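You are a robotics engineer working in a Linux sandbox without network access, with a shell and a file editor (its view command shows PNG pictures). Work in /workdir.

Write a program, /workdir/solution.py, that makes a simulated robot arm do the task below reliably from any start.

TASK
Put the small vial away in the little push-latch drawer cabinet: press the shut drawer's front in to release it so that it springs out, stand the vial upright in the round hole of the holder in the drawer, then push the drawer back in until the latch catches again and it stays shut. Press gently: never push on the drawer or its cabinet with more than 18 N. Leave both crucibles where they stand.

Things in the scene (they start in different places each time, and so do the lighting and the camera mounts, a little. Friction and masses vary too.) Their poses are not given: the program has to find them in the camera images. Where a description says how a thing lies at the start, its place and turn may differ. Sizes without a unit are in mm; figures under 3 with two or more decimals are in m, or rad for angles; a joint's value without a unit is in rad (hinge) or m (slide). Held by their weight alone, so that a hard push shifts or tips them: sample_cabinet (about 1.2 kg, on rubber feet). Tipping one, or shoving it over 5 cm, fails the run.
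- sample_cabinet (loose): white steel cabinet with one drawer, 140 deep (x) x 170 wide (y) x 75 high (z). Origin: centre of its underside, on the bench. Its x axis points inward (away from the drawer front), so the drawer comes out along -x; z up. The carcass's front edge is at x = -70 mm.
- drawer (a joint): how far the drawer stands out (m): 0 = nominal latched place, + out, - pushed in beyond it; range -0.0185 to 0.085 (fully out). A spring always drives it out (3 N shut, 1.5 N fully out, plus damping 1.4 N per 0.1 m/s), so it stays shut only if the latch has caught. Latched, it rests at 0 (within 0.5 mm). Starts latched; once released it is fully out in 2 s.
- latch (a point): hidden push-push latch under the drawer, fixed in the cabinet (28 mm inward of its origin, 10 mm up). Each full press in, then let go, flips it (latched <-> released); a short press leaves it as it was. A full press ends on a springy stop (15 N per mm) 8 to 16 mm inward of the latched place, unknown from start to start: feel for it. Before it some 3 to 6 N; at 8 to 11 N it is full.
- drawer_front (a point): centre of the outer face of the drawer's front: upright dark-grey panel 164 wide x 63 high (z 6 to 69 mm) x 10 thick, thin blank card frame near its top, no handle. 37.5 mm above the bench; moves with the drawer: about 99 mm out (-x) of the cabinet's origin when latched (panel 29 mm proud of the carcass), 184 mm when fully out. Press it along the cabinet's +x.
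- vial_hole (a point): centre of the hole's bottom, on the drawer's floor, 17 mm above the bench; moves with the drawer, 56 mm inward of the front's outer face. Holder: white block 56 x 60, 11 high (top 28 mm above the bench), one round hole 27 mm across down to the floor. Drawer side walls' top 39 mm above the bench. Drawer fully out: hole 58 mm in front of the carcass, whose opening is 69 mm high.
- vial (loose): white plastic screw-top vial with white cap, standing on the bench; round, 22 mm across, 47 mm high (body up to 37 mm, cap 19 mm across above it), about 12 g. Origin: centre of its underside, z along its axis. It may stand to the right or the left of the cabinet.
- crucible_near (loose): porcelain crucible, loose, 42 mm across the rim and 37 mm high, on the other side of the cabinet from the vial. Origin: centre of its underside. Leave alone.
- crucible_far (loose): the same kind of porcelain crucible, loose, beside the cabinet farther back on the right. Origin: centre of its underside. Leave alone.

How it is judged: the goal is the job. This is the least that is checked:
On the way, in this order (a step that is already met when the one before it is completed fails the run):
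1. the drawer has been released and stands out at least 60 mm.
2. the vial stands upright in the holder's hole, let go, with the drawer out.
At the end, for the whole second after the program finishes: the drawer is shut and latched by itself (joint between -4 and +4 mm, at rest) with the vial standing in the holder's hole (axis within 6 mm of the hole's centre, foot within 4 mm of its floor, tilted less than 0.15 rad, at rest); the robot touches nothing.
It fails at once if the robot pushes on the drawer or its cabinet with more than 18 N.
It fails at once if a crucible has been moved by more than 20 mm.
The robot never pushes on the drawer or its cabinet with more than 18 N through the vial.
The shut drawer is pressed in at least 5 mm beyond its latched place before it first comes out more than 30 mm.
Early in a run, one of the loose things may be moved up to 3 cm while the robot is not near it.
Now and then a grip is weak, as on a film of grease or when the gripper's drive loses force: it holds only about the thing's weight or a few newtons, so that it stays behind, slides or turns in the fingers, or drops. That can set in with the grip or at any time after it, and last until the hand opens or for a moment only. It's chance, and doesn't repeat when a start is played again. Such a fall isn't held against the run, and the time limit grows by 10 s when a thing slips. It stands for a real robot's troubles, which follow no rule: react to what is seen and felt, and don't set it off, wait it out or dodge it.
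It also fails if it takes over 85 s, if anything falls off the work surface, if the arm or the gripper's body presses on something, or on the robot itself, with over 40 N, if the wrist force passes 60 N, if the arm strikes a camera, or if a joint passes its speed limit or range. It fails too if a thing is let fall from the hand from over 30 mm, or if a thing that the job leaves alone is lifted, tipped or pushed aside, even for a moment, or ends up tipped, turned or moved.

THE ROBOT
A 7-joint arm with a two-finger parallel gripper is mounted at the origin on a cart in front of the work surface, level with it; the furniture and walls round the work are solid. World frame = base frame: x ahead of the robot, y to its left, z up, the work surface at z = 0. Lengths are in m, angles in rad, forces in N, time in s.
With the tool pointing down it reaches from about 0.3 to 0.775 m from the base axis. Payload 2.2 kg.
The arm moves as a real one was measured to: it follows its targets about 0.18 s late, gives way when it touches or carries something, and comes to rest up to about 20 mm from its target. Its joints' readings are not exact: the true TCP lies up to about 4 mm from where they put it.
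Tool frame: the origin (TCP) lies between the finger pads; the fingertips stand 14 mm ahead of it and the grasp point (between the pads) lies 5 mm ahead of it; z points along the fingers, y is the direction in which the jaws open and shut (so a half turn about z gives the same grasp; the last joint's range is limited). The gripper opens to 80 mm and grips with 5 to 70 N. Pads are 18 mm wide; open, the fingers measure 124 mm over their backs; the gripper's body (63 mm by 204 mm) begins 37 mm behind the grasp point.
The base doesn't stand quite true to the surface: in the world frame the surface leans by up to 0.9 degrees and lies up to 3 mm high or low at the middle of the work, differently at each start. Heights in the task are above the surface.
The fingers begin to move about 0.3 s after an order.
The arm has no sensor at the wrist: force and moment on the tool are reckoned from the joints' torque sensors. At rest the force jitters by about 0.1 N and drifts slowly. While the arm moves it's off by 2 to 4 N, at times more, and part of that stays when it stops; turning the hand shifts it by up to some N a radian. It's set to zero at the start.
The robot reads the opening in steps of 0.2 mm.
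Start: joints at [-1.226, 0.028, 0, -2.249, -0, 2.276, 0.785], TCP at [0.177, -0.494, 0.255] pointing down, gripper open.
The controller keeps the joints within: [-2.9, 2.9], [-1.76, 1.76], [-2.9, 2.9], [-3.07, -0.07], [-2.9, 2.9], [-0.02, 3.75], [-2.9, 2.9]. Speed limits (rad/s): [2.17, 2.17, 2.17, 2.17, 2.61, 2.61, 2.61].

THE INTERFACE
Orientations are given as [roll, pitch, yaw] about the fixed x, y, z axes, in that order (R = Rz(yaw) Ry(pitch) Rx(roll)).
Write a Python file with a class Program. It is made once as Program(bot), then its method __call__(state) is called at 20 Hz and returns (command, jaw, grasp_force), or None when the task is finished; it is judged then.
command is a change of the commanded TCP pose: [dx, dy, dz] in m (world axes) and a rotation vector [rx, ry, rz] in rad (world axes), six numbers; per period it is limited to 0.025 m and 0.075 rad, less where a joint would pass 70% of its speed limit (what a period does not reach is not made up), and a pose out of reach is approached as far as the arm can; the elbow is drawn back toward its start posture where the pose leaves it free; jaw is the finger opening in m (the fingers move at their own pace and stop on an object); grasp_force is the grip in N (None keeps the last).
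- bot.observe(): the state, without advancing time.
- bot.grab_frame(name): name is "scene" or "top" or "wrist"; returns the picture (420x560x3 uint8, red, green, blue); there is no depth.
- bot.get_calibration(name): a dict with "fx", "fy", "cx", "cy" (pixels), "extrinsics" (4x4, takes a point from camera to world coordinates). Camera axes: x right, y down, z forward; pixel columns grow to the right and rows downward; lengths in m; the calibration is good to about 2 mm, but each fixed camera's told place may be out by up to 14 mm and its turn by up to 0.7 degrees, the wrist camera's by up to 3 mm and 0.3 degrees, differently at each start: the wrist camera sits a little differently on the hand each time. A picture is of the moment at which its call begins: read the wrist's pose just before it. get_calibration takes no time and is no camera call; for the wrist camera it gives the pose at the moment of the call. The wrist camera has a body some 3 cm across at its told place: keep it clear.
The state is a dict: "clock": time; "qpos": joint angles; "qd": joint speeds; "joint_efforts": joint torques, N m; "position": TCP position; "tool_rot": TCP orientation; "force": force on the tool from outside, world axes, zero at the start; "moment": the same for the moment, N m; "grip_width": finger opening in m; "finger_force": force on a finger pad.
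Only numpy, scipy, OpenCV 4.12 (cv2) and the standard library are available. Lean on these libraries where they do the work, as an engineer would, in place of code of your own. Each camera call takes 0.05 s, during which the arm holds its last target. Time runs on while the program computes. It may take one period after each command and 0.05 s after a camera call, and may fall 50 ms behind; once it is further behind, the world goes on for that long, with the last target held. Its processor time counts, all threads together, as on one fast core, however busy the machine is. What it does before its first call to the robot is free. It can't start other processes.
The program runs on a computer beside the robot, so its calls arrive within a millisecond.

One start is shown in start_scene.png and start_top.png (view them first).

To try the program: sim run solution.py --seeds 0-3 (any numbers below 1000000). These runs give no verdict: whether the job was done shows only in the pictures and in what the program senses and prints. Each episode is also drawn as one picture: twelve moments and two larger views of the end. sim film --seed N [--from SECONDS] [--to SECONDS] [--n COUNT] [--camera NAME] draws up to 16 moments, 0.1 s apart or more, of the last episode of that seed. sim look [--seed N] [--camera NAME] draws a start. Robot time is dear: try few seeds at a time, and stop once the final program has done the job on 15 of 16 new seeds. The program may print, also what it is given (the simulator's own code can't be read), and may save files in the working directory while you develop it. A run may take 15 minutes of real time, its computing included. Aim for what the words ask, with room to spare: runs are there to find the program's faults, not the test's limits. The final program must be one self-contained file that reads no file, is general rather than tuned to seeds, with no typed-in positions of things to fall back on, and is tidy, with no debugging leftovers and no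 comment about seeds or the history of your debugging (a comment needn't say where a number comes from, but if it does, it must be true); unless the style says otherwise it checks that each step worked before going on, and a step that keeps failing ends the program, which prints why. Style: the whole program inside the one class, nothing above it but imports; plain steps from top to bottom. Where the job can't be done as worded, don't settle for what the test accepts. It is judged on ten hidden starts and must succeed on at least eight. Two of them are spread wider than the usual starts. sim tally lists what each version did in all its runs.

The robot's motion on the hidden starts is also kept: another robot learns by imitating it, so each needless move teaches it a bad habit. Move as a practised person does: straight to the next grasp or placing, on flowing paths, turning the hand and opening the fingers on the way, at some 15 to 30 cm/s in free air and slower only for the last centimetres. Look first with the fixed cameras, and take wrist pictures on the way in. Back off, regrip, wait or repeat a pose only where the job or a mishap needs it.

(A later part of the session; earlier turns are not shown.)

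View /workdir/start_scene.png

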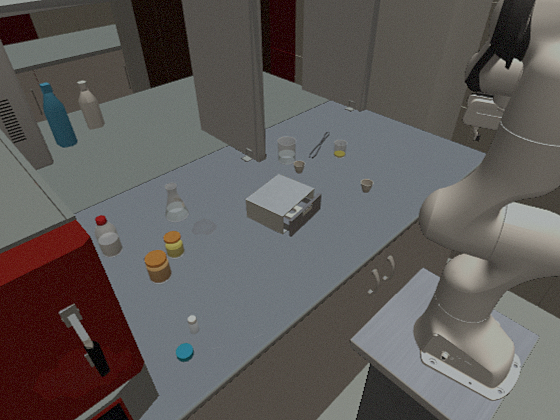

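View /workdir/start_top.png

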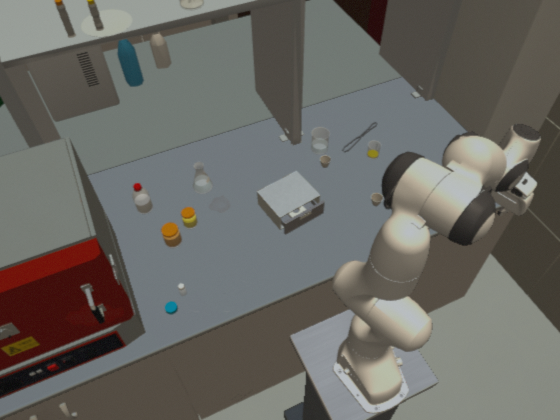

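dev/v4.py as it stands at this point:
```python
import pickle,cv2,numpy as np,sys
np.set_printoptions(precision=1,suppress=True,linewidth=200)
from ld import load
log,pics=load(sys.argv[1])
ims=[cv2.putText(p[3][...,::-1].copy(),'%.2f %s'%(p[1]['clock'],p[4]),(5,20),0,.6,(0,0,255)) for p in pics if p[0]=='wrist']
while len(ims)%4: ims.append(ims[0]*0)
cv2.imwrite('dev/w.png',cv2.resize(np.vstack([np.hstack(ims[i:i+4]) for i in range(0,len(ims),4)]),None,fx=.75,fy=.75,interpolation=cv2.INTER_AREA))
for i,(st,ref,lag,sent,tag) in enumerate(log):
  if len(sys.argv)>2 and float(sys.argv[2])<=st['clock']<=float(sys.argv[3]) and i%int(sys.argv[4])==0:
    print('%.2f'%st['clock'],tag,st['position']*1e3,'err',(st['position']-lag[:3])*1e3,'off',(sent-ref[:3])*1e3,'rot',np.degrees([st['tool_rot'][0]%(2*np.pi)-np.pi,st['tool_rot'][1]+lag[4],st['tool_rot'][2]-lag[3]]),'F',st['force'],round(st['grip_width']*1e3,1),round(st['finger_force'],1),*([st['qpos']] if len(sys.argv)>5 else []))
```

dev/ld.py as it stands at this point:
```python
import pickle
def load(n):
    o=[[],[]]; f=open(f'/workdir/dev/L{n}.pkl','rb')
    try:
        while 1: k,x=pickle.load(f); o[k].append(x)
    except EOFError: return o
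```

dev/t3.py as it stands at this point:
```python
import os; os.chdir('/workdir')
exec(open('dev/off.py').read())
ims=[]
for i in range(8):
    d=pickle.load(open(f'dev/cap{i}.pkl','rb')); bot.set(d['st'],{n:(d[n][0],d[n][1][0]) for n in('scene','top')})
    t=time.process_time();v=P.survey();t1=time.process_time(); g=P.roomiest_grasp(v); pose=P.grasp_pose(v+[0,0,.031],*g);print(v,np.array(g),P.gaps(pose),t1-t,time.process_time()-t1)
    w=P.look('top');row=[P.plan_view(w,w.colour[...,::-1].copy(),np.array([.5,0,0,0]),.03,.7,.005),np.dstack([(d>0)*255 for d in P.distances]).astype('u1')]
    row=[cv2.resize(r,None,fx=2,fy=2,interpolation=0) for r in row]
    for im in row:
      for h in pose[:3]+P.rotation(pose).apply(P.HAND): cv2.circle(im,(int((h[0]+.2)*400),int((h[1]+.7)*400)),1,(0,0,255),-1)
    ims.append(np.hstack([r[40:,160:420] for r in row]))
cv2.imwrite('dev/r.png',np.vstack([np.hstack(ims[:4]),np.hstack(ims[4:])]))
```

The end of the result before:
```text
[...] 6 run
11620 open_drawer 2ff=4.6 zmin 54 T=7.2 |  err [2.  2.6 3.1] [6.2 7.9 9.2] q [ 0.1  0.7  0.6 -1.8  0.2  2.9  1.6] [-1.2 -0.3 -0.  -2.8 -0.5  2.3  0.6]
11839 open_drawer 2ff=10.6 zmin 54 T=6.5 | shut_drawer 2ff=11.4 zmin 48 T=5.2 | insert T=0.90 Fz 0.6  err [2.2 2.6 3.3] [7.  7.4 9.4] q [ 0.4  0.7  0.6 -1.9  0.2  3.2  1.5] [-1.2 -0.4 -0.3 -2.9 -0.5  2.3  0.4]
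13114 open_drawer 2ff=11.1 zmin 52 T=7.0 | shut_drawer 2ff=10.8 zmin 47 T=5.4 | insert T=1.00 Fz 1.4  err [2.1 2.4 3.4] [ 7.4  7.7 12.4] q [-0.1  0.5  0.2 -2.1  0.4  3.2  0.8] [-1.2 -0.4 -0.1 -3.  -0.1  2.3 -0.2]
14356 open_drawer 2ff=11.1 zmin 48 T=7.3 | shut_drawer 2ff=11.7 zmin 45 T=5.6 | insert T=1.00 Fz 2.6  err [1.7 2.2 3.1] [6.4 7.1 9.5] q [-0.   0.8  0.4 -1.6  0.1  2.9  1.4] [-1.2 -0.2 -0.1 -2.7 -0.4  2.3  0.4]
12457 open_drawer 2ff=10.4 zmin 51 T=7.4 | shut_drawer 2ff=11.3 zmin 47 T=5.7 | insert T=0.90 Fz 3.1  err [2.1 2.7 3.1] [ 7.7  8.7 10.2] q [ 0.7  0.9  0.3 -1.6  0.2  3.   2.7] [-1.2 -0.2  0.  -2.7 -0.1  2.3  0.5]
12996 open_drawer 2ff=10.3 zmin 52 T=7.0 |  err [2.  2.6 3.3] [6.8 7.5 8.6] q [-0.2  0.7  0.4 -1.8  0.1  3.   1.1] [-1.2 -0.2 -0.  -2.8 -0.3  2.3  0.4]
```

```bash
cd /workdir; python3 dev/v4.py 12996; cp dev/w.png dev/a.png; python3 dev/v4.py 14356; cp dev/w.png dev/b.png;  python3 dev/v4.py 11620 3 7.4 2 | cut -c1-160; python3 dev/v4.py 13114 9.5 12 2 | cut -c1-160; python3 dev/v4.py 11620;python3 -c "
import cv2,numpy as np
cv2.imwrite('dev/r.png',np.vstack([cv2.imread('dev/%s.png'%n) for n in 'abw']))"
```

View /workdir/dev/r.png

```text
3.00 open_drawer/move [490.8  86.3 179.1] err [ 0.4  2.9 -1.2] off [10.9  3.  -4.5] rot [ 0.8  0.5 -0. ] F [ 2.7 -1.5  0.8] 0.5 0.0
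3.10 open_drawer/move [493.7  91.6 176.7] err [ 0.3  2.3 -0.3] off [10.7  2.1 -6.2] rot [0.8 0.4 0. ] F [ 2.3 -1.4  2.3] 0.5 0.0
3.20 open_drawer/move [494.8  93.7 169.8] err [0.7 1.5 1.1] off [10.3  1.6 -6.4] rot [0.6 0.2 0.1] F [ 2.2 -1.2  2.1] 0.5 0.0
3.30 open_drawer/move [493.2  93.3 155.8] err [0.6 0.6 2.1] off [10.   1.3 -7. ] rot [0.6 0.  0.1] F [ 3.1 -1.4  2.9] 0.5 0.0
3.45 open_drawer/press/move [488.1  89.3 126.4] err [ 0.1 -0.6  1.1] off [10.3  1.8 -8. ] rot [0.5 0.2 0.1] F [ 3.4 -2.1  1.5] 0.5 0.0
3.55 open_drawer/press/move [486.   87.  108.4] err [ 0.5 -1.3 -0.3] off [10.   1.9 -8.2] rot [0.5 0.4 0.1] F [ 2.8 -2.   2.9] 0.5 0.0
3.65 open_drawer/press/move [486.2  85.1  93.3] err [ 1.5 -2.5 -2.3] off [ 9.1  2.2 -6.7] rot [ 0.5  0.3 -0. ] F [ 3.6 -2.5  2.9] 0.5 0.0
3.75 open_drawer/press [486.3  84.7  78.1] err [ 1.2 -2.6 -3.5] off [ 7.9  2.8 -1.9] rot [ 0.4  0.1 -0.2] F [ 2.2 -2.2  2.3] 0.5 0.0
3.85 open_drawer/press [485.7  85.7  64. ] err [-0.5 -1.4 -3.9] off [7.5 2.9 0. ] rot [ 0.3  0.2 -0.2] F [ 2.3 -2.4 -0.1] 0.5 0.0
3.95 open_drawer/press [486.7  87.   55.7] err [-2.1  0.4 -4.1] off [8.  1.9 1.6] rot [0.1 0.4 0. ] F [ 1.9 -1.5  0.9] 0.5 0.0
4.05 open_drawer/press [490.4  87.4  53.6] err [-2.2  1.5 -2.9] off [8.5 0.4 2.8] rot [-0.2  0.3  0.2] F [ 1.1 -1.3  0.3] 0.5 0.0
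4.15 open_drawer/press [495.8  87.2  55.2] err [-0.7  1.9  0.3] off [ 8.4 -0.   2.8] rot [-0.2 -0.2  0.3] F [ 0.4 -1.8 -0.8] 0.5 0.0
4.25 open_drawer/press [500.9  85.8  57.4] err [0.4 1.2 3.2] off [ 7.9 -0.   1.9] rot [-0.4 -0.5  0.2] F [ 1.3 -1.   1.1] 0.5 0.0
4.35 open_drawer/press [505.3  83.9  58.6] err [0.8 0.  4.8] off [7.3 0.  1.7] rot [-0.5 -0.5 -0.1] F [ 1.5 -1.8  1. ] 0.5 0.0
4.45 open_drawer/press [509.   82.8  58.6] err [ 0.9 -0.5  5. ] off [ 6.9 -0.   2. ] rot [-0.4 -0.3 -0.3] F [ 1.7 -2.1  1.3] 0.5 0.0
4.55 open_drawer/press [511.7  82.1  57.8] err [ 0.7 -0.7  4.2] off [ 6.7 -0.   2.1] rot [-0.2 -0.2 -0.4] F [ 1.5 -1.1  1.6] 0.5 0.0
4.65 open_drawer/press [513.6  81.4  57.1] err [ 0.4 -1.   3.3] off [ 6.7 -0.   2.1] rot [-0.2 -0.1 -0.5] F [ 1.1 -1.1  1.2] 0.5 0.0
4.75 open_drawer/press [515.1  81.2  56.9] err [ 0.2 -1.   2.9] off [ 6.7 -0.   2.1] rot [-0.1 -0.1 -0.5] F [ 0.6 -1.   0.8] 0.5 0.0
4.85 open_drawer/press [516.5  81.2  57. ] err [ 0.1 -0.8  2.8] off [ 6.7 -0.   2.1] rot [-0.1 -0.1 -0.5] F [ 1.1 -0.8  0.8] 0.5 0.0
4.95 open_drawer/press [518.   81.3  57.3] err [ 0.1 -0.5  3. ] off [6.7 0.  2.1] rot [-0.1 -0.1 -0.5] F [ 1.2 -1.1  0.5] 0.5 0.0
5.05 open_drawer/press [519.5  81.2  57.6] err [ 0.1 -0.4  3.1] off [6.7 0.  2.1] rot [-0.1 -0.1 -0.5] F [ 1.  -1.1  0.6] 0.5 0.0
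5.15 open_drawer/press [520.9  81.1  57.7] err [ 0.  -0.4  3.2] off [6.7 0.  2.1] rot [-0.1 -0.1 -0.5] F [ 1.2 -1.1  0.8] 0.5 0.0
5.25 open_drawer/press [522.4  80.8  57.7] err [ 0.  -0.4  3.2] off [6.7 0.  2.1] rot [-0.1 -0.1 -0.5] F [ 0.4 -1.1  0.6] 0.5 0.0
5.35 open_drawer/press [523.7  80.6  57.7] err [-0.1 -0.4  3. ] off [6.7 0.  2.2] rot [-0.1 -0.1 -0.5] F [-0.8 -0.6  1.7] 0.5 0.9
5.45 open_drawer/press [524.   80.6  57.6] err [-1.4 -0.2  2.8] off [6.6 0.  2.4] rot [-0.2  0.  -0.4] F [-1.9 -1.   2.9] 0.5 1.2
5.55 open_drawer/press [524.2  80.6  57.6] err [-2.6 -0.1  2.7] off [6.5 0.  2.4] rot [-0.2  0.1 -0.4] F [-2.4 -1.1  3.1] 0.5 1.6
5.65 open_drawer/press [524.6  80.5  57.7] err [-3.8  0.1  2.4] off [6.5 0.  2.4] rot [-0.3  0.2 -0.4] F [-2.7 -0.9  2.8] 0.5 1.7
5.75 open_drawer/press [524.9  80.4  57.8] err [-4.9  0.3  1.9] off [6.6 0.1 2.3] rot [-0.3  0.4 -0.4] F [-2.4 -0.6  1.9] 0.5 1.7
5.85 open_drawer/press [525.3  80.4  57.9] err [-6.   0.5  1.5] off [6.6 0.1 2.2] rot [-0.3  0.5 -0.4] F [-2.5 -0.2  1.4] 0.5 1.8
5.95 open_drawer/press [526.   80.2  57.9] err [-6.7  0.6  1.1] off [6.6 0.1 2.2] rot [-0.4  0.6 -0.4] F [-3.2  0.1  1.2] 0.5 1.8
6.05 open_drawer/press [527.1  80.1  57.9] err [-7.1  0.6  0.9] off [6.6 0.1 2.2] rot [-0.4  0.6 -0.4] F [-2.8 -0.   1.4] 0.5 1.8
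6.15 open_drawer/press [528.5  79.9  57.9] err [-7.3  0.5  0.6] off [6.6 0.1 2.2] rot [-0.4  0.6 -0.4] F [-3.3  0.4  1.3] 0.5 1.8
6.25 open_drawer/press [529.8  79.7  57.9] err [-7.4  0.4  0.4] off [6.6 0.1 2.3] rot [-0.4  0.6 -0.4] F [-3.9  0.8  2. ] 0.5 2.1
6.35 open_drawer/let_go/move [530.8  79.5  57.9] err [-8.   0.3  0.2] off [ 4.2 -0.2  3.8] rot [-0.4  0.7 -0.4] F [-3.9  0.6  1.9] 0.5 2.2
6.45 open_drawer/let_go/move [531.6  79.4  58. ] err [-8.5  0.2 -0. ] off [-0.6 -0.9  6.7] rot [-0.5  0.8 -0.4] F [-3.2  0.6  2. ] 0.5 2.1
6.55 open_drawer/let_go/move [531.6  79.4  57.9] err [-7.4 -0.1 -0.5] off [-1.6 -1.   7.3] rot [-0.5  0.8 -0.4] F [-2.2 -0.1  2.6] 0.5 1.6
6.65 open_drawer/let_go/move [529.7  79.7  57.6] err [-2.3 -0.9 -1.1] off [-1.6 -1.   7.3] rot [-0.7  0.8 -0.3] F [ 0.7 -0.3  3.4] 0.5 0.9
6.75 open_drawer/let_go/move [522.7  80.9  57.7] err [ 2.9 -1.4 -1.3] off [-8.7 -1.2 11.7] rot [-0.8  0.9  0.1] F [ 2.4 -0.7  1.1] 0.5 0.0
6.85 open_drawer/let_go/move [512.1  83.1  57.2] err [ 6.  -1.1 -2.1] off [-8.9 -1.  14.4] rot [-0.8  0.8  0.5] F [ 3.7 -2.5  0.2] 0.5 0.0
6.95 open_drawer/let_go/move [497.6  85.7  58.9] err [ 4.1 -0.3 -2.9] off [-7.7 -0.5 16.7] rot [-0.6  0.7  0.7] F [ 2.6 -0.7 -0.5] 0.5 0.0
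7.05 open_drawer/let_go/move [486.   87.4  67.3] err [ 1.5  0.1 -2.4] off [-6.1 -0.3 17.4] rot [-0.3  0.3  0.2] F [ 3.9 -2.8 -0.6] 0.5 0.0
7.15 open_drawer/let_go/move [480.9  88.9  83.3] err [ 0.4  1.  -1. ] off [-3.1 -0.2 15.9] rot [-0.2 -0.2 -0.3] F [ 3.8 -2.2 -1.7] 0.5 0.0
7.25 pick/move [480.2  89.6 104.8] err [0.  1.6 1.9] off [ 1.1 -0.1 12.5] rot [-0.3 -0.4 -0.5] F [ 3.1 -2.7 -0.5] 0.5 0.0
7.40 pick/move [481.   88.1 135.9] err [-0.8  0.8  7. ] off [ 3.  -0.2  8. ] rot [-0.4 -0.9 -0.5] F [ 3.2 -1.7  0.6] 0.5 0.0
9.51 pick/move [ 408.3 -368.6   85. ] err [-1.5  3.6 -1. ] off [ 4.5 -0.3 -3.7] rot [ 0.1 -0.3  0.4] F [6.6 3.6 0.3] 46.1 0.0
9.61 pick/move [ 408.6 -366.3   75. ] err [-1.2  4.3 -1.3] off [ 5.8 -2.9 -3.4] rot [ 0.1 -0.2  0.7] F [ 7.8  3.6 -0.3] 46.1 0.0
9.71 pick/move [ 407.8 -365.3   64.1] err [-2.   4.5 -0.8] off [ 6.7 -4.7 -0.9] rot [ 0.  -0.   0.7] F [7.6 2.5 1.5] 46.1 0.0
9.81 pick/move [ 407.8 -365.2   53.1] err [-1.9  3.8 -0.4] off [ 7.5 -5.9  0.4] rot [0.  0.1 0.8] F [8.  2.2 1.9] 46.1 0.0
9.91 pick/move [ 408.5 -366.3   44.3] err [-1.2  2.2 -0.6] off [ 7.7 -6.3  1.3] rot [0.  0.2 0.8] F [8.3 2.6 1. ] 46.1 0.0
10.01 pick/grip/wait [ 409.4 -368.    39.2] err [-0.3  0.2 -0.9] off [ 7.5 -6.   2. ] rot [0.1 0.2 0.7] F [7.5 3.1 0.3] 46.1 0.0
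10.11 pick/grip/wait [ 410.3 -369.4   37.5] err [ 0.6 -1.3 -0.4] off [ 7.3 -5.5  2.1] rot [0.1 0.1 0.6] F [6.3 3.2 0.7] 46.1 0.0
10.21 pick/grip/wait [ 410.9 -370.3   37.9] err [ 1.1 -2.2  0.6] off [ 6.9 -4.8  1.9] rot [ 0.  -0.   0.6] F [6.2 3.1 0.7] 46.1 0.0
10.31 pick/grip/wait [ 411.2 -370.5   38.1] err [ 1.5 -2.5  0.8] off [ 6.5 -4.1  1.6] rot [ 0.  -0.1  0.5] F [6.3 3.  0.6] 43.8 0.0
10.41 pick/grip/wait [ 411.5 -370.3   38.1] err [ 1.8 -2.2  0.8] off [ 6.  -3.6  1.4] rot [ 0.1 -0.1  0.4] F [6.2 2.6 0.5] 35.2 0.0
10.51 pick/grip/wait [ 411.8 -369.9   38.1] err [ 2.1 -1.9  0.8] off [ 5.4 -3.1  1.2] rot [ 0.1 -0.2  0.3] F [6.3 2.3 0.7] 25.4 0.0
10.61 pick/grip/wait [ 412.1 -369.6   38.1] err [ 2.4 -1.6  0.8] off [ 4.7 -2.7  1. ] rot [ 0.1 -0.2  0.1] F [6.3 2.2 0.8] 20.9 20.0
10.76 place/move [ 412.3 -369.5   38.1] err [ 2.6 -1.5  0.6] off [-1.2  2.4  9.1] rot [ 0.1 -0.2 -0.1] F [6.4 2.  1.2] 21.3 8.4
10.86 place/move [ 412.3 -369.6   38.2] err [ 2.6 -1.6 -0.6] off [-5.8  6.1 13.6] rot [ 0.1 -0.3 -0.2] F [6.3 1.9 0.2] 21.6 0.6
10.96 place/move [ 412.3 -369.4   41. ] err [ 2.6 -1.4 -3.1] off [-6.3  6.7 15. ] rot [ 0.1 -0.3 -0.3] F [ 7.1  1.3 -1.2] 21.6 0.5
11.06 place/move [ 412.1 -368.5   52. ] err [ 2.4 -0.4 -4.6] off [-7.3  7.4 15.4] rot [ 0.1 -0.1 -0.5] F [ 6.7  1.7 -2. ] 21.1 0.1
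11.16 recover/search/move [ 412.6 -368.    71.8] err [ 2.9 -0.1 -3. ] off [-7.8  7.3 15.6] rot [ 0.1  0.1 -0.7] F [ 7.4  3.2 -3.7] 10.2 0.0
11.26 recover/search/move [ 412.7 -366.8   95.4] err [ 3.  -0.9  1.9] off [-7.2  6.4 14.8] rot [ 0.  -0.  -0.8] F [ 8.2  2.6 -2.1] 1.4 0.0
11.36 recover/search/move [ 411.8 -363.7  117.5] err [ 2.1 -1.1  6.3] off [-4.5  3.8 14. ] rot [-0.  -0.1 -0.8] F [ 8.1  2.  -2. ] 0.5 0.0
11.46 recover/search/move [ 411.1 -361.4  137.9] err [ 1.4 -0.4  7.9] off [-1.6  1.1 10.9] rot [-0.  -0.1 -0.7] F [ 7.3  3.  -3.2] 0.5 0.0
11.56 recover/search/move [ 410.7 -360.8  157.3] err [0.6 1.3 6.6] off [-1.4  0.3  6.8] rot [ 0.1 -0.1 -0.5] F [ 8.9  0.5 -3.3] 6.6 0.0
11.66 recover/search/move [ 411.3 -361.8  175. ] err [0.3 2.5 4.8] off [-1.3 -0.8  3.7] rot [ 0.1 -0.1 -0.4] F [ 8.8  1.  -2.1] 16.1 0.0
11.76 recover/search/move [ 412.3 -363.6  188. ] err [0.5 2.6 3.1] off [-1.4 -1.5  2.3] rot [-0.  -0.1 -0.3] F [ 7.7  1.8 -0.3] 26.1 0.0
11.86 recover/search/move [ 412.9 -365.1  194.5] err [0.6 2.1 1. ] off [-1.6 -2.   1.7] rot [-0.1 -0.1 -0.2] F [ 7.6  1.3 -0.7] 36.1 0.0
11.96 recover/search/wait [ 413.  -365.9  196. ] err [ 0.5  1.9 -1.7] off [-1.8 -2.5  2.2] rot [-0.1  0.  -0.2] F [ 8.   1.3 -1.2] 44.3 0.0
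```

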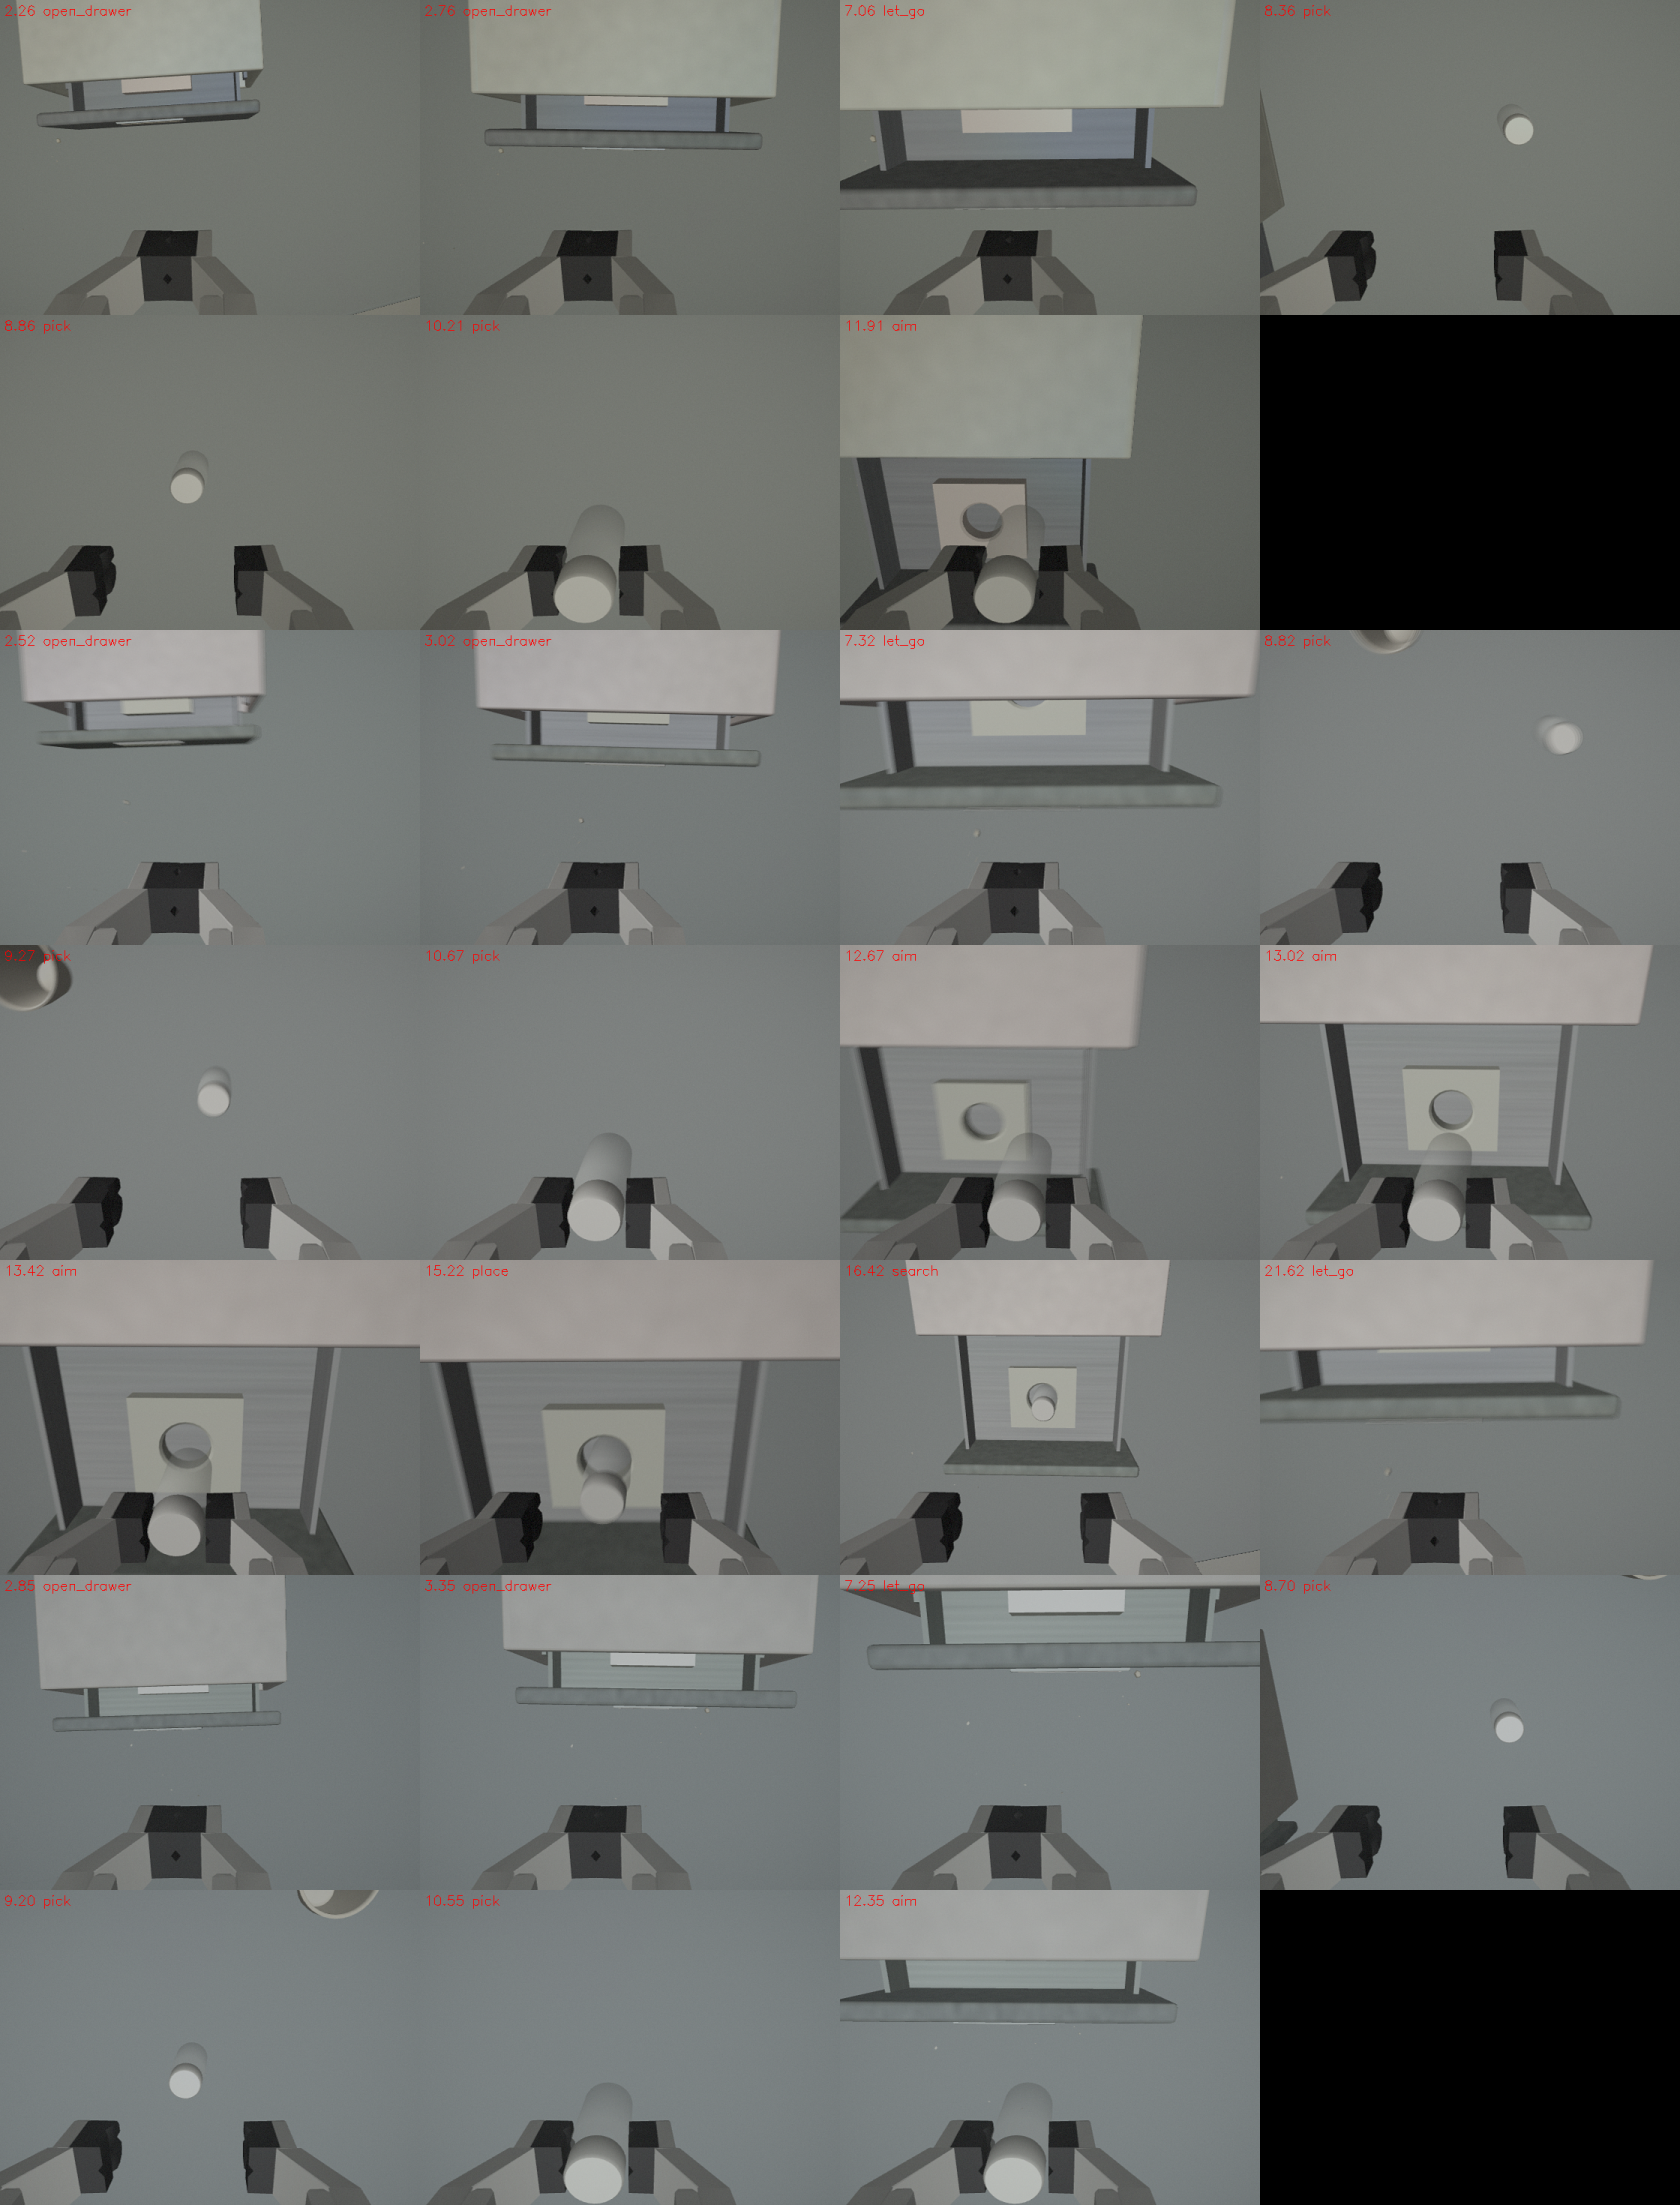

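```bash
cd /workdir; cat > dev/t11.py <<'E'
exec(open('dev/off.py').read())
sys.path.insert(0,'dev');from ld import load
for n in sys.argv[1:]:
    log,pics=load(n)
    bot.set(pics[0][1],{p[0]:(p[2],p[3]) for p in pics[:2]});v=P.survey();print(n,P.cabinet,v)
    for p in pics[2:]:
        w=view(p)
        if p[4] in('open_drawer','let_go','aim'):
            c=P.find_cabinet(w,P.cabinet,.2,[0.],.002);s=P.share
            if p is pics[2]: P.cabinet=c
            else: P.track_cabinet(w,.001 if p is pics[3] else 1e-5)
            print(' %.2f'%p[1]['clock'],p[4],'find',c,round(s,2),'track',P.cabinet,round(P.share,2),round(P.drawer_out(w),3))
        if p[4]=='aim':
            try: P.find_hole(w);print('    hole',P.hole,P.share)
            except Exception as e: print('    no hole',P.share)
        if p[4]=='pick': c=P.find_cap(w,v+[0,0,.047],.075);print('   cap',c,P.share,p[1]['position']); 
        if p[4] in('place','search'): c=P.find_cap(w,P.hole+[0,0,.047],.008);print('   seat',c,P.share)
E
python3 dev/t11.py 12996 11620 14356
```

```text
12996 [ 0.6    -0.1034  0.     -0.2254] [ 0.53   -0.3575  0.    ]
 2.26 open_drawer find [ 0.605  -0.108   0.0008 -0.2344] 1.0 track [ 0.605  -0.108   0.0008 -0.2344] 1.0 0.014
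 2.76 open_drawer find [ 0.6041 -0.1066  0.0001 -0.2344] 1.0 track [ 0.6041 -0.1066  0.0001 -0.2344] 1.0 0.001
 7.06 let_go find [ 0.59   -0.0984 -0.0013 -0.2355] 1.0 track [ 0.6041 -0.1066  0.0001 -0.2344] 0.0 0.03
   cap [ 0.536  -0.3662  0.0461] 1.0 [ 0.5217 -0.3209  0.1397]
   cap [ 0.5372 -0.3657  0.0454] 1.0 [ 0.5294 -0.3659  0.1118]
   cap [ 0.538  -0.3636  0.0451] 0.9166666666666666 [ 0.536  -0.3657  0.0365]
 11.91 aim find [ 0.5909 -0.0994  0.0002 -0.2364] 1.0 track [ 0.6041 -0.1066  0.0001 -0.2344] 0.0 0.01
    no hole 0.4857142857142857
11620 [ 0.6284  0.0685  0.     -0.1588] [ 0.6125 -0.2112  0.    ]
 2.85 open_drawer find [ 0.6162  0.0649  0.0034 -0.1686] 1.0 track [ 0.6162  0.0649  0.0034 -0.1686] 1.0 0.085
 3.35 open_drawer find [ 0.6288  0.0449  0.0028 -0.1698] 1.0 track [ 0.6162  0.0649  0.0034 -0.1686] 0.43 0.085
 7.25 let_go find [ 0.6035  0.0104  0.0035 -0.168 ] 0.9 track [ 0.6129  0.0652  0.0034 -0.1685] 0.76 0.085
   cap [ 0.6012 -0.2152  0.0486] 1.0 [ 0.5976 -0.1789  0.1407]
   cap [ 0.6019 -0.2144  0.0471] 1.0 [ 0.6061 -0.2187  0.114 ]
   cap [ 0.6012 -0.2154  0.0467] 0.9024390243902439 [ 0.6015 -0.2148  0.0375]
 12.35 aim find [ 0.6191  0.0444  0.0034 -0.1665] 0.64 track [ 0.623   0.0671  0.0034 -0.171 ] 0.6 0.085
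    no hole 0.2708333333333333
14356 [ 0.638  -0.0579  0.     -0.2845] [ 0.5325 -0.3712  0.    ]
 2.52 open_drawer find [ 0.654  -0.0646  0.0008 -0.3021] 0.9 track [ 0.654  -0.0646  0.0008 -0.3021] 0.9 0.013
 3.02 open_drawer find [ 0.6526 -0.0659 -0.0034 -0.3079] 0.95 track [ 0.6526 -0.0659 -0.0034 -0.3078] 0.95 0.01
 7.32 let_go find [ 0.6417 -0.1001 -0.0039 -0.3086] 0.83 track [ 0.6514 -0.0695 -0.0034 -0.3094] 1.0 0.015
   cap [ 0.5495 -0.4016  0.0595] 0.8125 [ 0.5307 -0.3291  0.1405]
   cap [ 0.5511 -0.4034  0.0531] 0.9583333333333334 [ 0.5382 -0.3861  0.12  ]
   cap [ 0.5486 -0.4019  0.0456] 0.75 [ 0.55   -0.4027  0.0446]
 12.67 aim find [ 0.6529 -0.0681 -0.0062 -0.3131] 0.74 track [ 0.6533 -0.0678 -0.0034 -0.3122] 0.85 0.085
    hole [ 0.5324 -0.0266  0.0123] 0.8854166666666666
 13.02 aim find [ 0.6522 -0.0697 -0.005  -0.3111] 0.97 track [ 0.6523 -0.0695 -0.0047 -0.3108] 0.97 0.085
    hole [ 0.5312 -0.0301  0.0125] 1.0
 13.42 aim find [ 0.658  -0.0506 -0.0048 -0.3117] 0.76 track [ 0.652  -0.0694 -0.0045 -0.3108] 0.95 0.085
    hole [ 0.5312 -0.0293  0.0128] 1.0
   seat None 0.6041666666666666
   seat [ 0.5318 -0.0347  0.0612] 1.0
 21.62 let_go find [ 0.6382 -0.0652 -0.0044 -0.3103] 0.62 track [ 0.6519 -0.0694 -0.0042 -0.3083] 0.93 0.001
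```

```bash
cd /workdir; sim film --seed 10 --from 2.6 --to 4.1 --n 16 --camera wrist; sim film --seed 13 --from 2.6 --to 3.7 --n 12 --camera wrist; python3 dev/v4.py 12996 2.2 4.2 2 | cut -c1-150; ls -t pics | head -3
```

```text
picture: /workdir/pics/part_0_10.png
picture: /workdir/pics/part_1_13.png
2.26 open_drawer/move [ 444.5 -102.4  185.9] err [-3.  -0.6  0.9] off [12.9 -0.7 -2.6] rot [ 0.3  0.2 -0.2] F [-1.4 -2.5 -0.1] 0.5 0.0
2.41 open_drawer/move [461.2 -83.5 182.1] err [ 0.2 -1.   1. ] off [15.2 -0.5 -6.1] rot [0.1 0.4 0. ] F [ 0.8 -3.3  0.2] 0.5 0.0
2.51 open_drawer/move [467.3 -76.9 178.3] err [ 1.4 -1.2  0.9] off [16.6 -0.7 -8.8] rot [0.1 0.4 0.2] F [-0.1 -3.2  1.1] 0.5 0.0
2.61 open_drawer/move [471.9 -72.1 169.7] err [2.5 0.2 1.2] off [15.9 -1.5 -9. ] rot [0.2 0.4 0.3] F [ 0.6 -2.4  2.1] 0.5 0.0
2.71 open_drawer/move [474.9 -70.4 154.8] err [3.2 1.2 1.8] off [14.9 -1.9 -9.3] rot [0.4 0.3 0.2] F [ 0.9 -2.2  1.8] 0.5 0.0
2.86 open_drawer/press/move [477.3 -73.7 124.8] err [3.8 0.5 0.8] off [10.6 -1.6 -8.7] rot [0.8 0.2 0.1] F [ 0.8 -2.3  1.7] 0.5 0.0
2.96 open_drawer/press/move [478.4 -76.7 105.8] err [ 4.1 -0.9 -1.5] off [ 9.5 -1.5 -8.6] rot [1.  0.2 0.1] F [ 1.1 -2.3  1. ] 0.5 0.0
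3.06 open_drawer/press/move [478.  -79.2  89.9] err [ 3.3 -2.9 -4.3] off [ 8.4 -0.9 -6.9] rot [0.7 0.1 0. ] F [-0.1 -2.4  2. ] 0.5 0.0
3.16 open_drawer/press [476.5 -79.1  74.8] err [ 1.5 -2.9 -5.4] off [ 7.5  0.1 -1.4] rot [ 0.5  0.1 -0.1] F [ 0.2 -2.8  2.2] 0.5 0.0
3.26 open_drawer/press [475.2 -77.3  61.4] err [-0.7 -1.  -4.8] off [7.3 0.4 0.9] rot [ 0.3  0.2 -0. ] F [-0.4 -2.9  1.8] 0.5 0.0
3.36 open_drawer/press [476.5 -75.5  53.8] err [-2.1  1.3 -3.7] off [ 7.5 -0.3  2.5] rot [0.1 0.3 0.1] F [-0.8 -1.9  1.5] 0.5 0.0
3.46 open_drawer/press [480.3 -75.3  51.9] err [-1.9  2.3 -1.7] off [ 7.6 -1.4  3.5] rot [-0.1  0.2  0.3] F [-1.1 -1.5  1.4] 0.5 0.0
3.56 open_drawer/press [485.8 -76.5  53.5] err [-0.4  2.   1.7] off [ 7.4 -2.1  3. ] rot [-0.2 -0.2  0.4] F [-0.4 -0.7 -0.5] 0.5 0.0
3.66 open_drawer/press [490.3 -78.6  55.1] err [0.3 0.9 4.2] off [ 6.9 -2.3  1.9] rot [-0.4 -0.3  0.4] F [-0.  -1.5  0.3] 0.5 0.0
3.76 open_drawer/press [494.4 -80.4  55.9] err [ 0.4 -0.1  5.4] off [ 6.4 -2.2  1.6] rot [-0.6 -0.2  0.3] F [ 0.3 -1.7  1.2] 0.5 0.0
3.86 open_drawer/press [497.9 -81.8  55.6] err [ 0.3 -0.6  5.3] off [ 6.  -2.1  1.8] rot [-0.6 -0.1  0. ] F [ 0.1 -1.7  1.1] 0.5 0.0
3.96 open_drawer/press [499.2 -82.4  54.8] err [-1.2 -0.5  4.5] off [ 5.7 -2.   2.3] rot [-0.6  0.  -0.2] F [-2.7  0.2  4.7] 0.5 1.7
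4.06 open_drawer/press [499.5 -82.5  54.9] err [-3.1  0.1  4.3] off [ 5.7 -2.   2.2] rot [-0.5  0.1 -0.4] F [-3.1 -0.4  3.7] 0.5 1.7
4.16 open_drawer/press [499.9 -82.5  55. ] err [-4.6  0.4  3.9] off [ 5.7 -2.   2.1] rot [-0.5  0.3 -0.4] F [-3.2 -0.5  2.6] 0.5 1.7
part_1_13.png
part_0_10.png
film_36_13.png
```

View /workdir/pics/part_0_10.png

```bash
cd /workdir; python3 dev/v4.py 12996 4.2 7.3 3 | cut -c1-150; sim film --seed 10 --from 3.5 --to 7.5 --n 16 --camera top
```

View /workdir/pics/part_1_13.png

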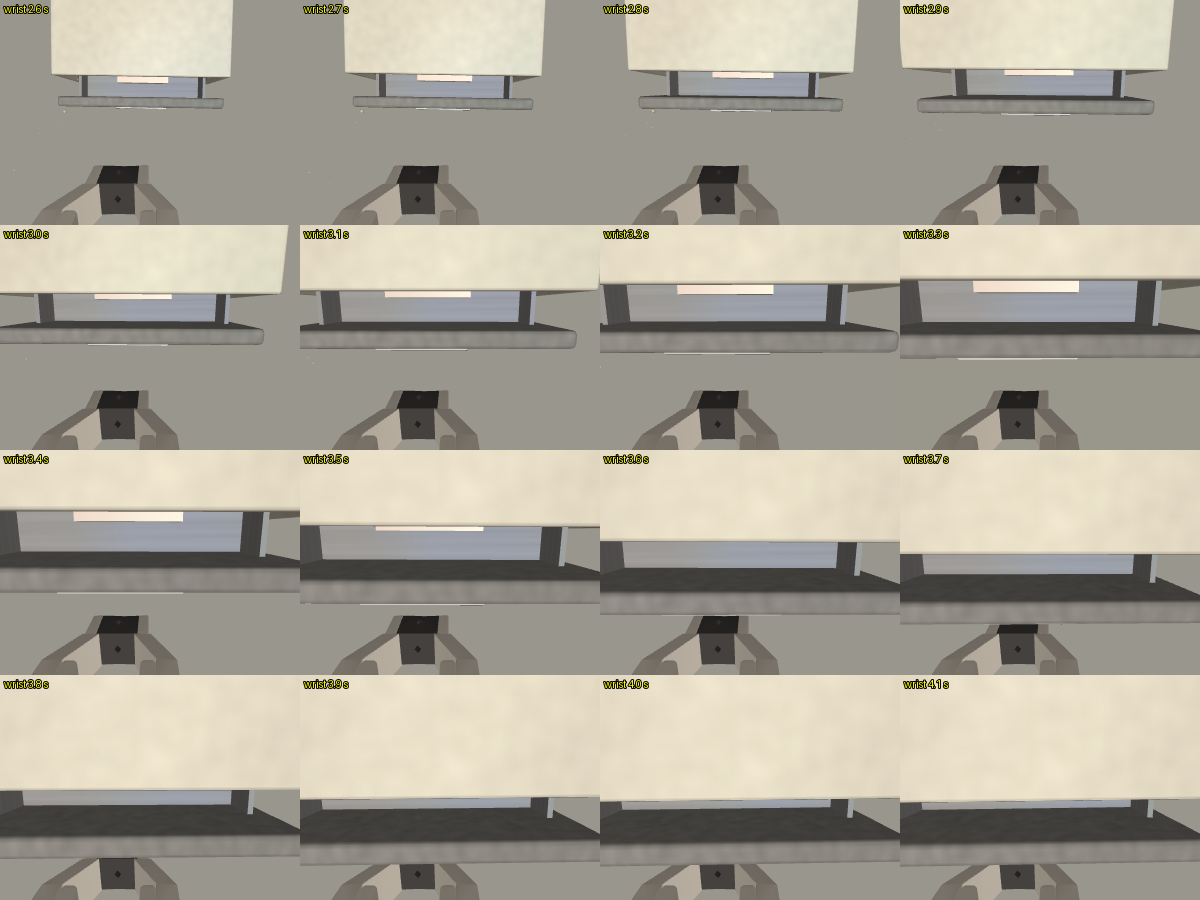

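```text
4.31 open_drawer/press [500.5 -82.7  55.2] err [-6.2  0.7  3. ] off [ 5.7 -2.   2.1] rot [-0.5  0.5 -0.4] F [-3.3 -0.4  1.7] 0.5 1.8
4.46 open_drawer/press [501.9 -83.   55.2] err [-7.   1.   2.3] off [ 5.7 -2.   2. ] rot [-0.4  0.6 -0.5] F [-3.5 -1.3  1.4] 0.5 1.8
4.61 open_drawer/press [503.8 -83.5  55.2] err [-7.3  1.1  1.9] off [ 5.7 -2.   2. ] rot [-0.4  0.7 -0.5] F [-3.8 -1.3  1.1] 0.5 1.9
4.76 open_drawer/press [505.8 -83.9  55.2] err [-7.4  1.4  1.6] off [ 5.8 -2.   1.9] rot [-0.4  0.7 -0.5] F [-4.5 -1.1  0.1] 0.5 1.9
4.91 open_drawer/press [507.9 -84.4  55.2] err [-7.5  1.8  1.3] off [ 5.8 -2.   2. ] rot [-0.4  0.8 -0.5] F [-5.6 -0.9  0.4] 0.5 2.3
5.06 open_drawer/press [509.2 -84.8  55.2] err [-8.3  2.3  1.3] off [ 5.8 -2.   2. ] rot [-0.4  0.9 -0.4] F [-5.8 -0.5  0.3] 0.5 2.3
5.21 open_drawer/press [510.8 -85.1  55.2] err [-8.8  2.7  1.3] off [ 5.8 -2.   2. ] rot [-0.4  0.9 -0.4] F [-6.5 -0.4  0.4] 0.5 2.4
5.36 open_drawer/press [512.  -85.4  55.1] err [-9.8  3.1  1.2] off [ 5.6 -1.9  2.2] rot [-0.4  1.  -0.4] F [-8.5  0.   2.1] 0.5 3.6
5.51 open_drawer/press [512.1 -85.5  55.2] err [-11.7   3.8   1.1] off [ 5.5 -1.9  2.3] rot [-0.4  1.3 -0.4] F [-9.   0.7  2.3] 0.5 3.9
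5.66 open_drawer/press [512.3 -85.6  55.3] err [-13.4   4.4   0.6] off [ 5.4 -1.9  2.4] rot [-0.4  1.5 -0.4] F [-10.2   0.8   2.6] 0.5 4.3
5.81 open_drawer/press [512.4 -85.6  55.3] err [-14.9   4.8   0. ] off [ 5.4 -1.9  2.4] rot [-0.4  1.6 -0.3] F [-10.9   1.    2.4] 0.5 4.6
5.96 open_drawer/press [512.5 -85.7  55.4] err [-16.2   5.2  -0.6] off [ 5.4 -1.9  2.4] rot [-0.5  1.8 -0.3] F [-11.    1.3   1.7] 0.5 4.8
6.11 open_drawer/press [512.7 -85.8  55.4] err [-17.5   5.6  -1.1] off [ 5.4 -1.9  2.3] rot [-0.5  2.  -0.3] F [-11.4   1.3   1.1] 0.5 5.0
6.26 open_drawer/let_go/move [512.7 -85.8  55.5] err [-18.7   6.   -1.5] off [-1.7 -0.6  6.6] rot [-0.5  2.1 -0.3] F [-11.5   1.6   1. ] 0.5 5.0
6.41 open_drawer/let_go/move [512.2 -85.7  55.3] err [-14.9   4.9  -1.7] off [-2.5 -0.5  7.1] rot [-0.5  2.1 -0.3] F [-6.5  0.5  1.7] 0.5 2.6
6.56 open_drawer/let_go/move [508.  -84.6  55.1] err [-2.7  1.3 -1.6] off [-8.3  0.7 11.6] rot [-0.5  1.6 -0.2] F [-0.5 -1.8  2.4] 0.5 0.9
6.71 open_drawer/let_go/move [494.2 -81.3  55.3] err [ 3.3 -1.  -1.9] off [-7.2  0.5 16. ] rot [-0.4  0.9 -0.2] F [ 1.2 -3.2 -0.7] 0.5 0.0
6.86 open_drawer/let_go/move [477.6 -78.   64.5] err [ 1.5 -1.9 -1.9] off [-4.9  0.4 17.7] rot [-0.2  0.3 -0.4] F [-0.5 -2.5 -2.9] 0.5 0.0
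7.01 open_drawer/let_go/move [472.3 -76.3  89.6] err [ 1.2 -1.6 -0.2] off [-0.3 -0.  14.5] rot [-0.3 -0.2 -0.4] F [-0.  -2.7 -2.6] 0.5 0.0
7.21 pick/move [472.2 -75.1 132.1] err [0.5 0.4 6.7] off [ 4.2 -1.1  7.7] rot [-0.4 -0.8 -0.3] F [ 1.3 -1.8 -1.1] 0.5 0.0
picture: /workdir/pics/part_2_10.png
```

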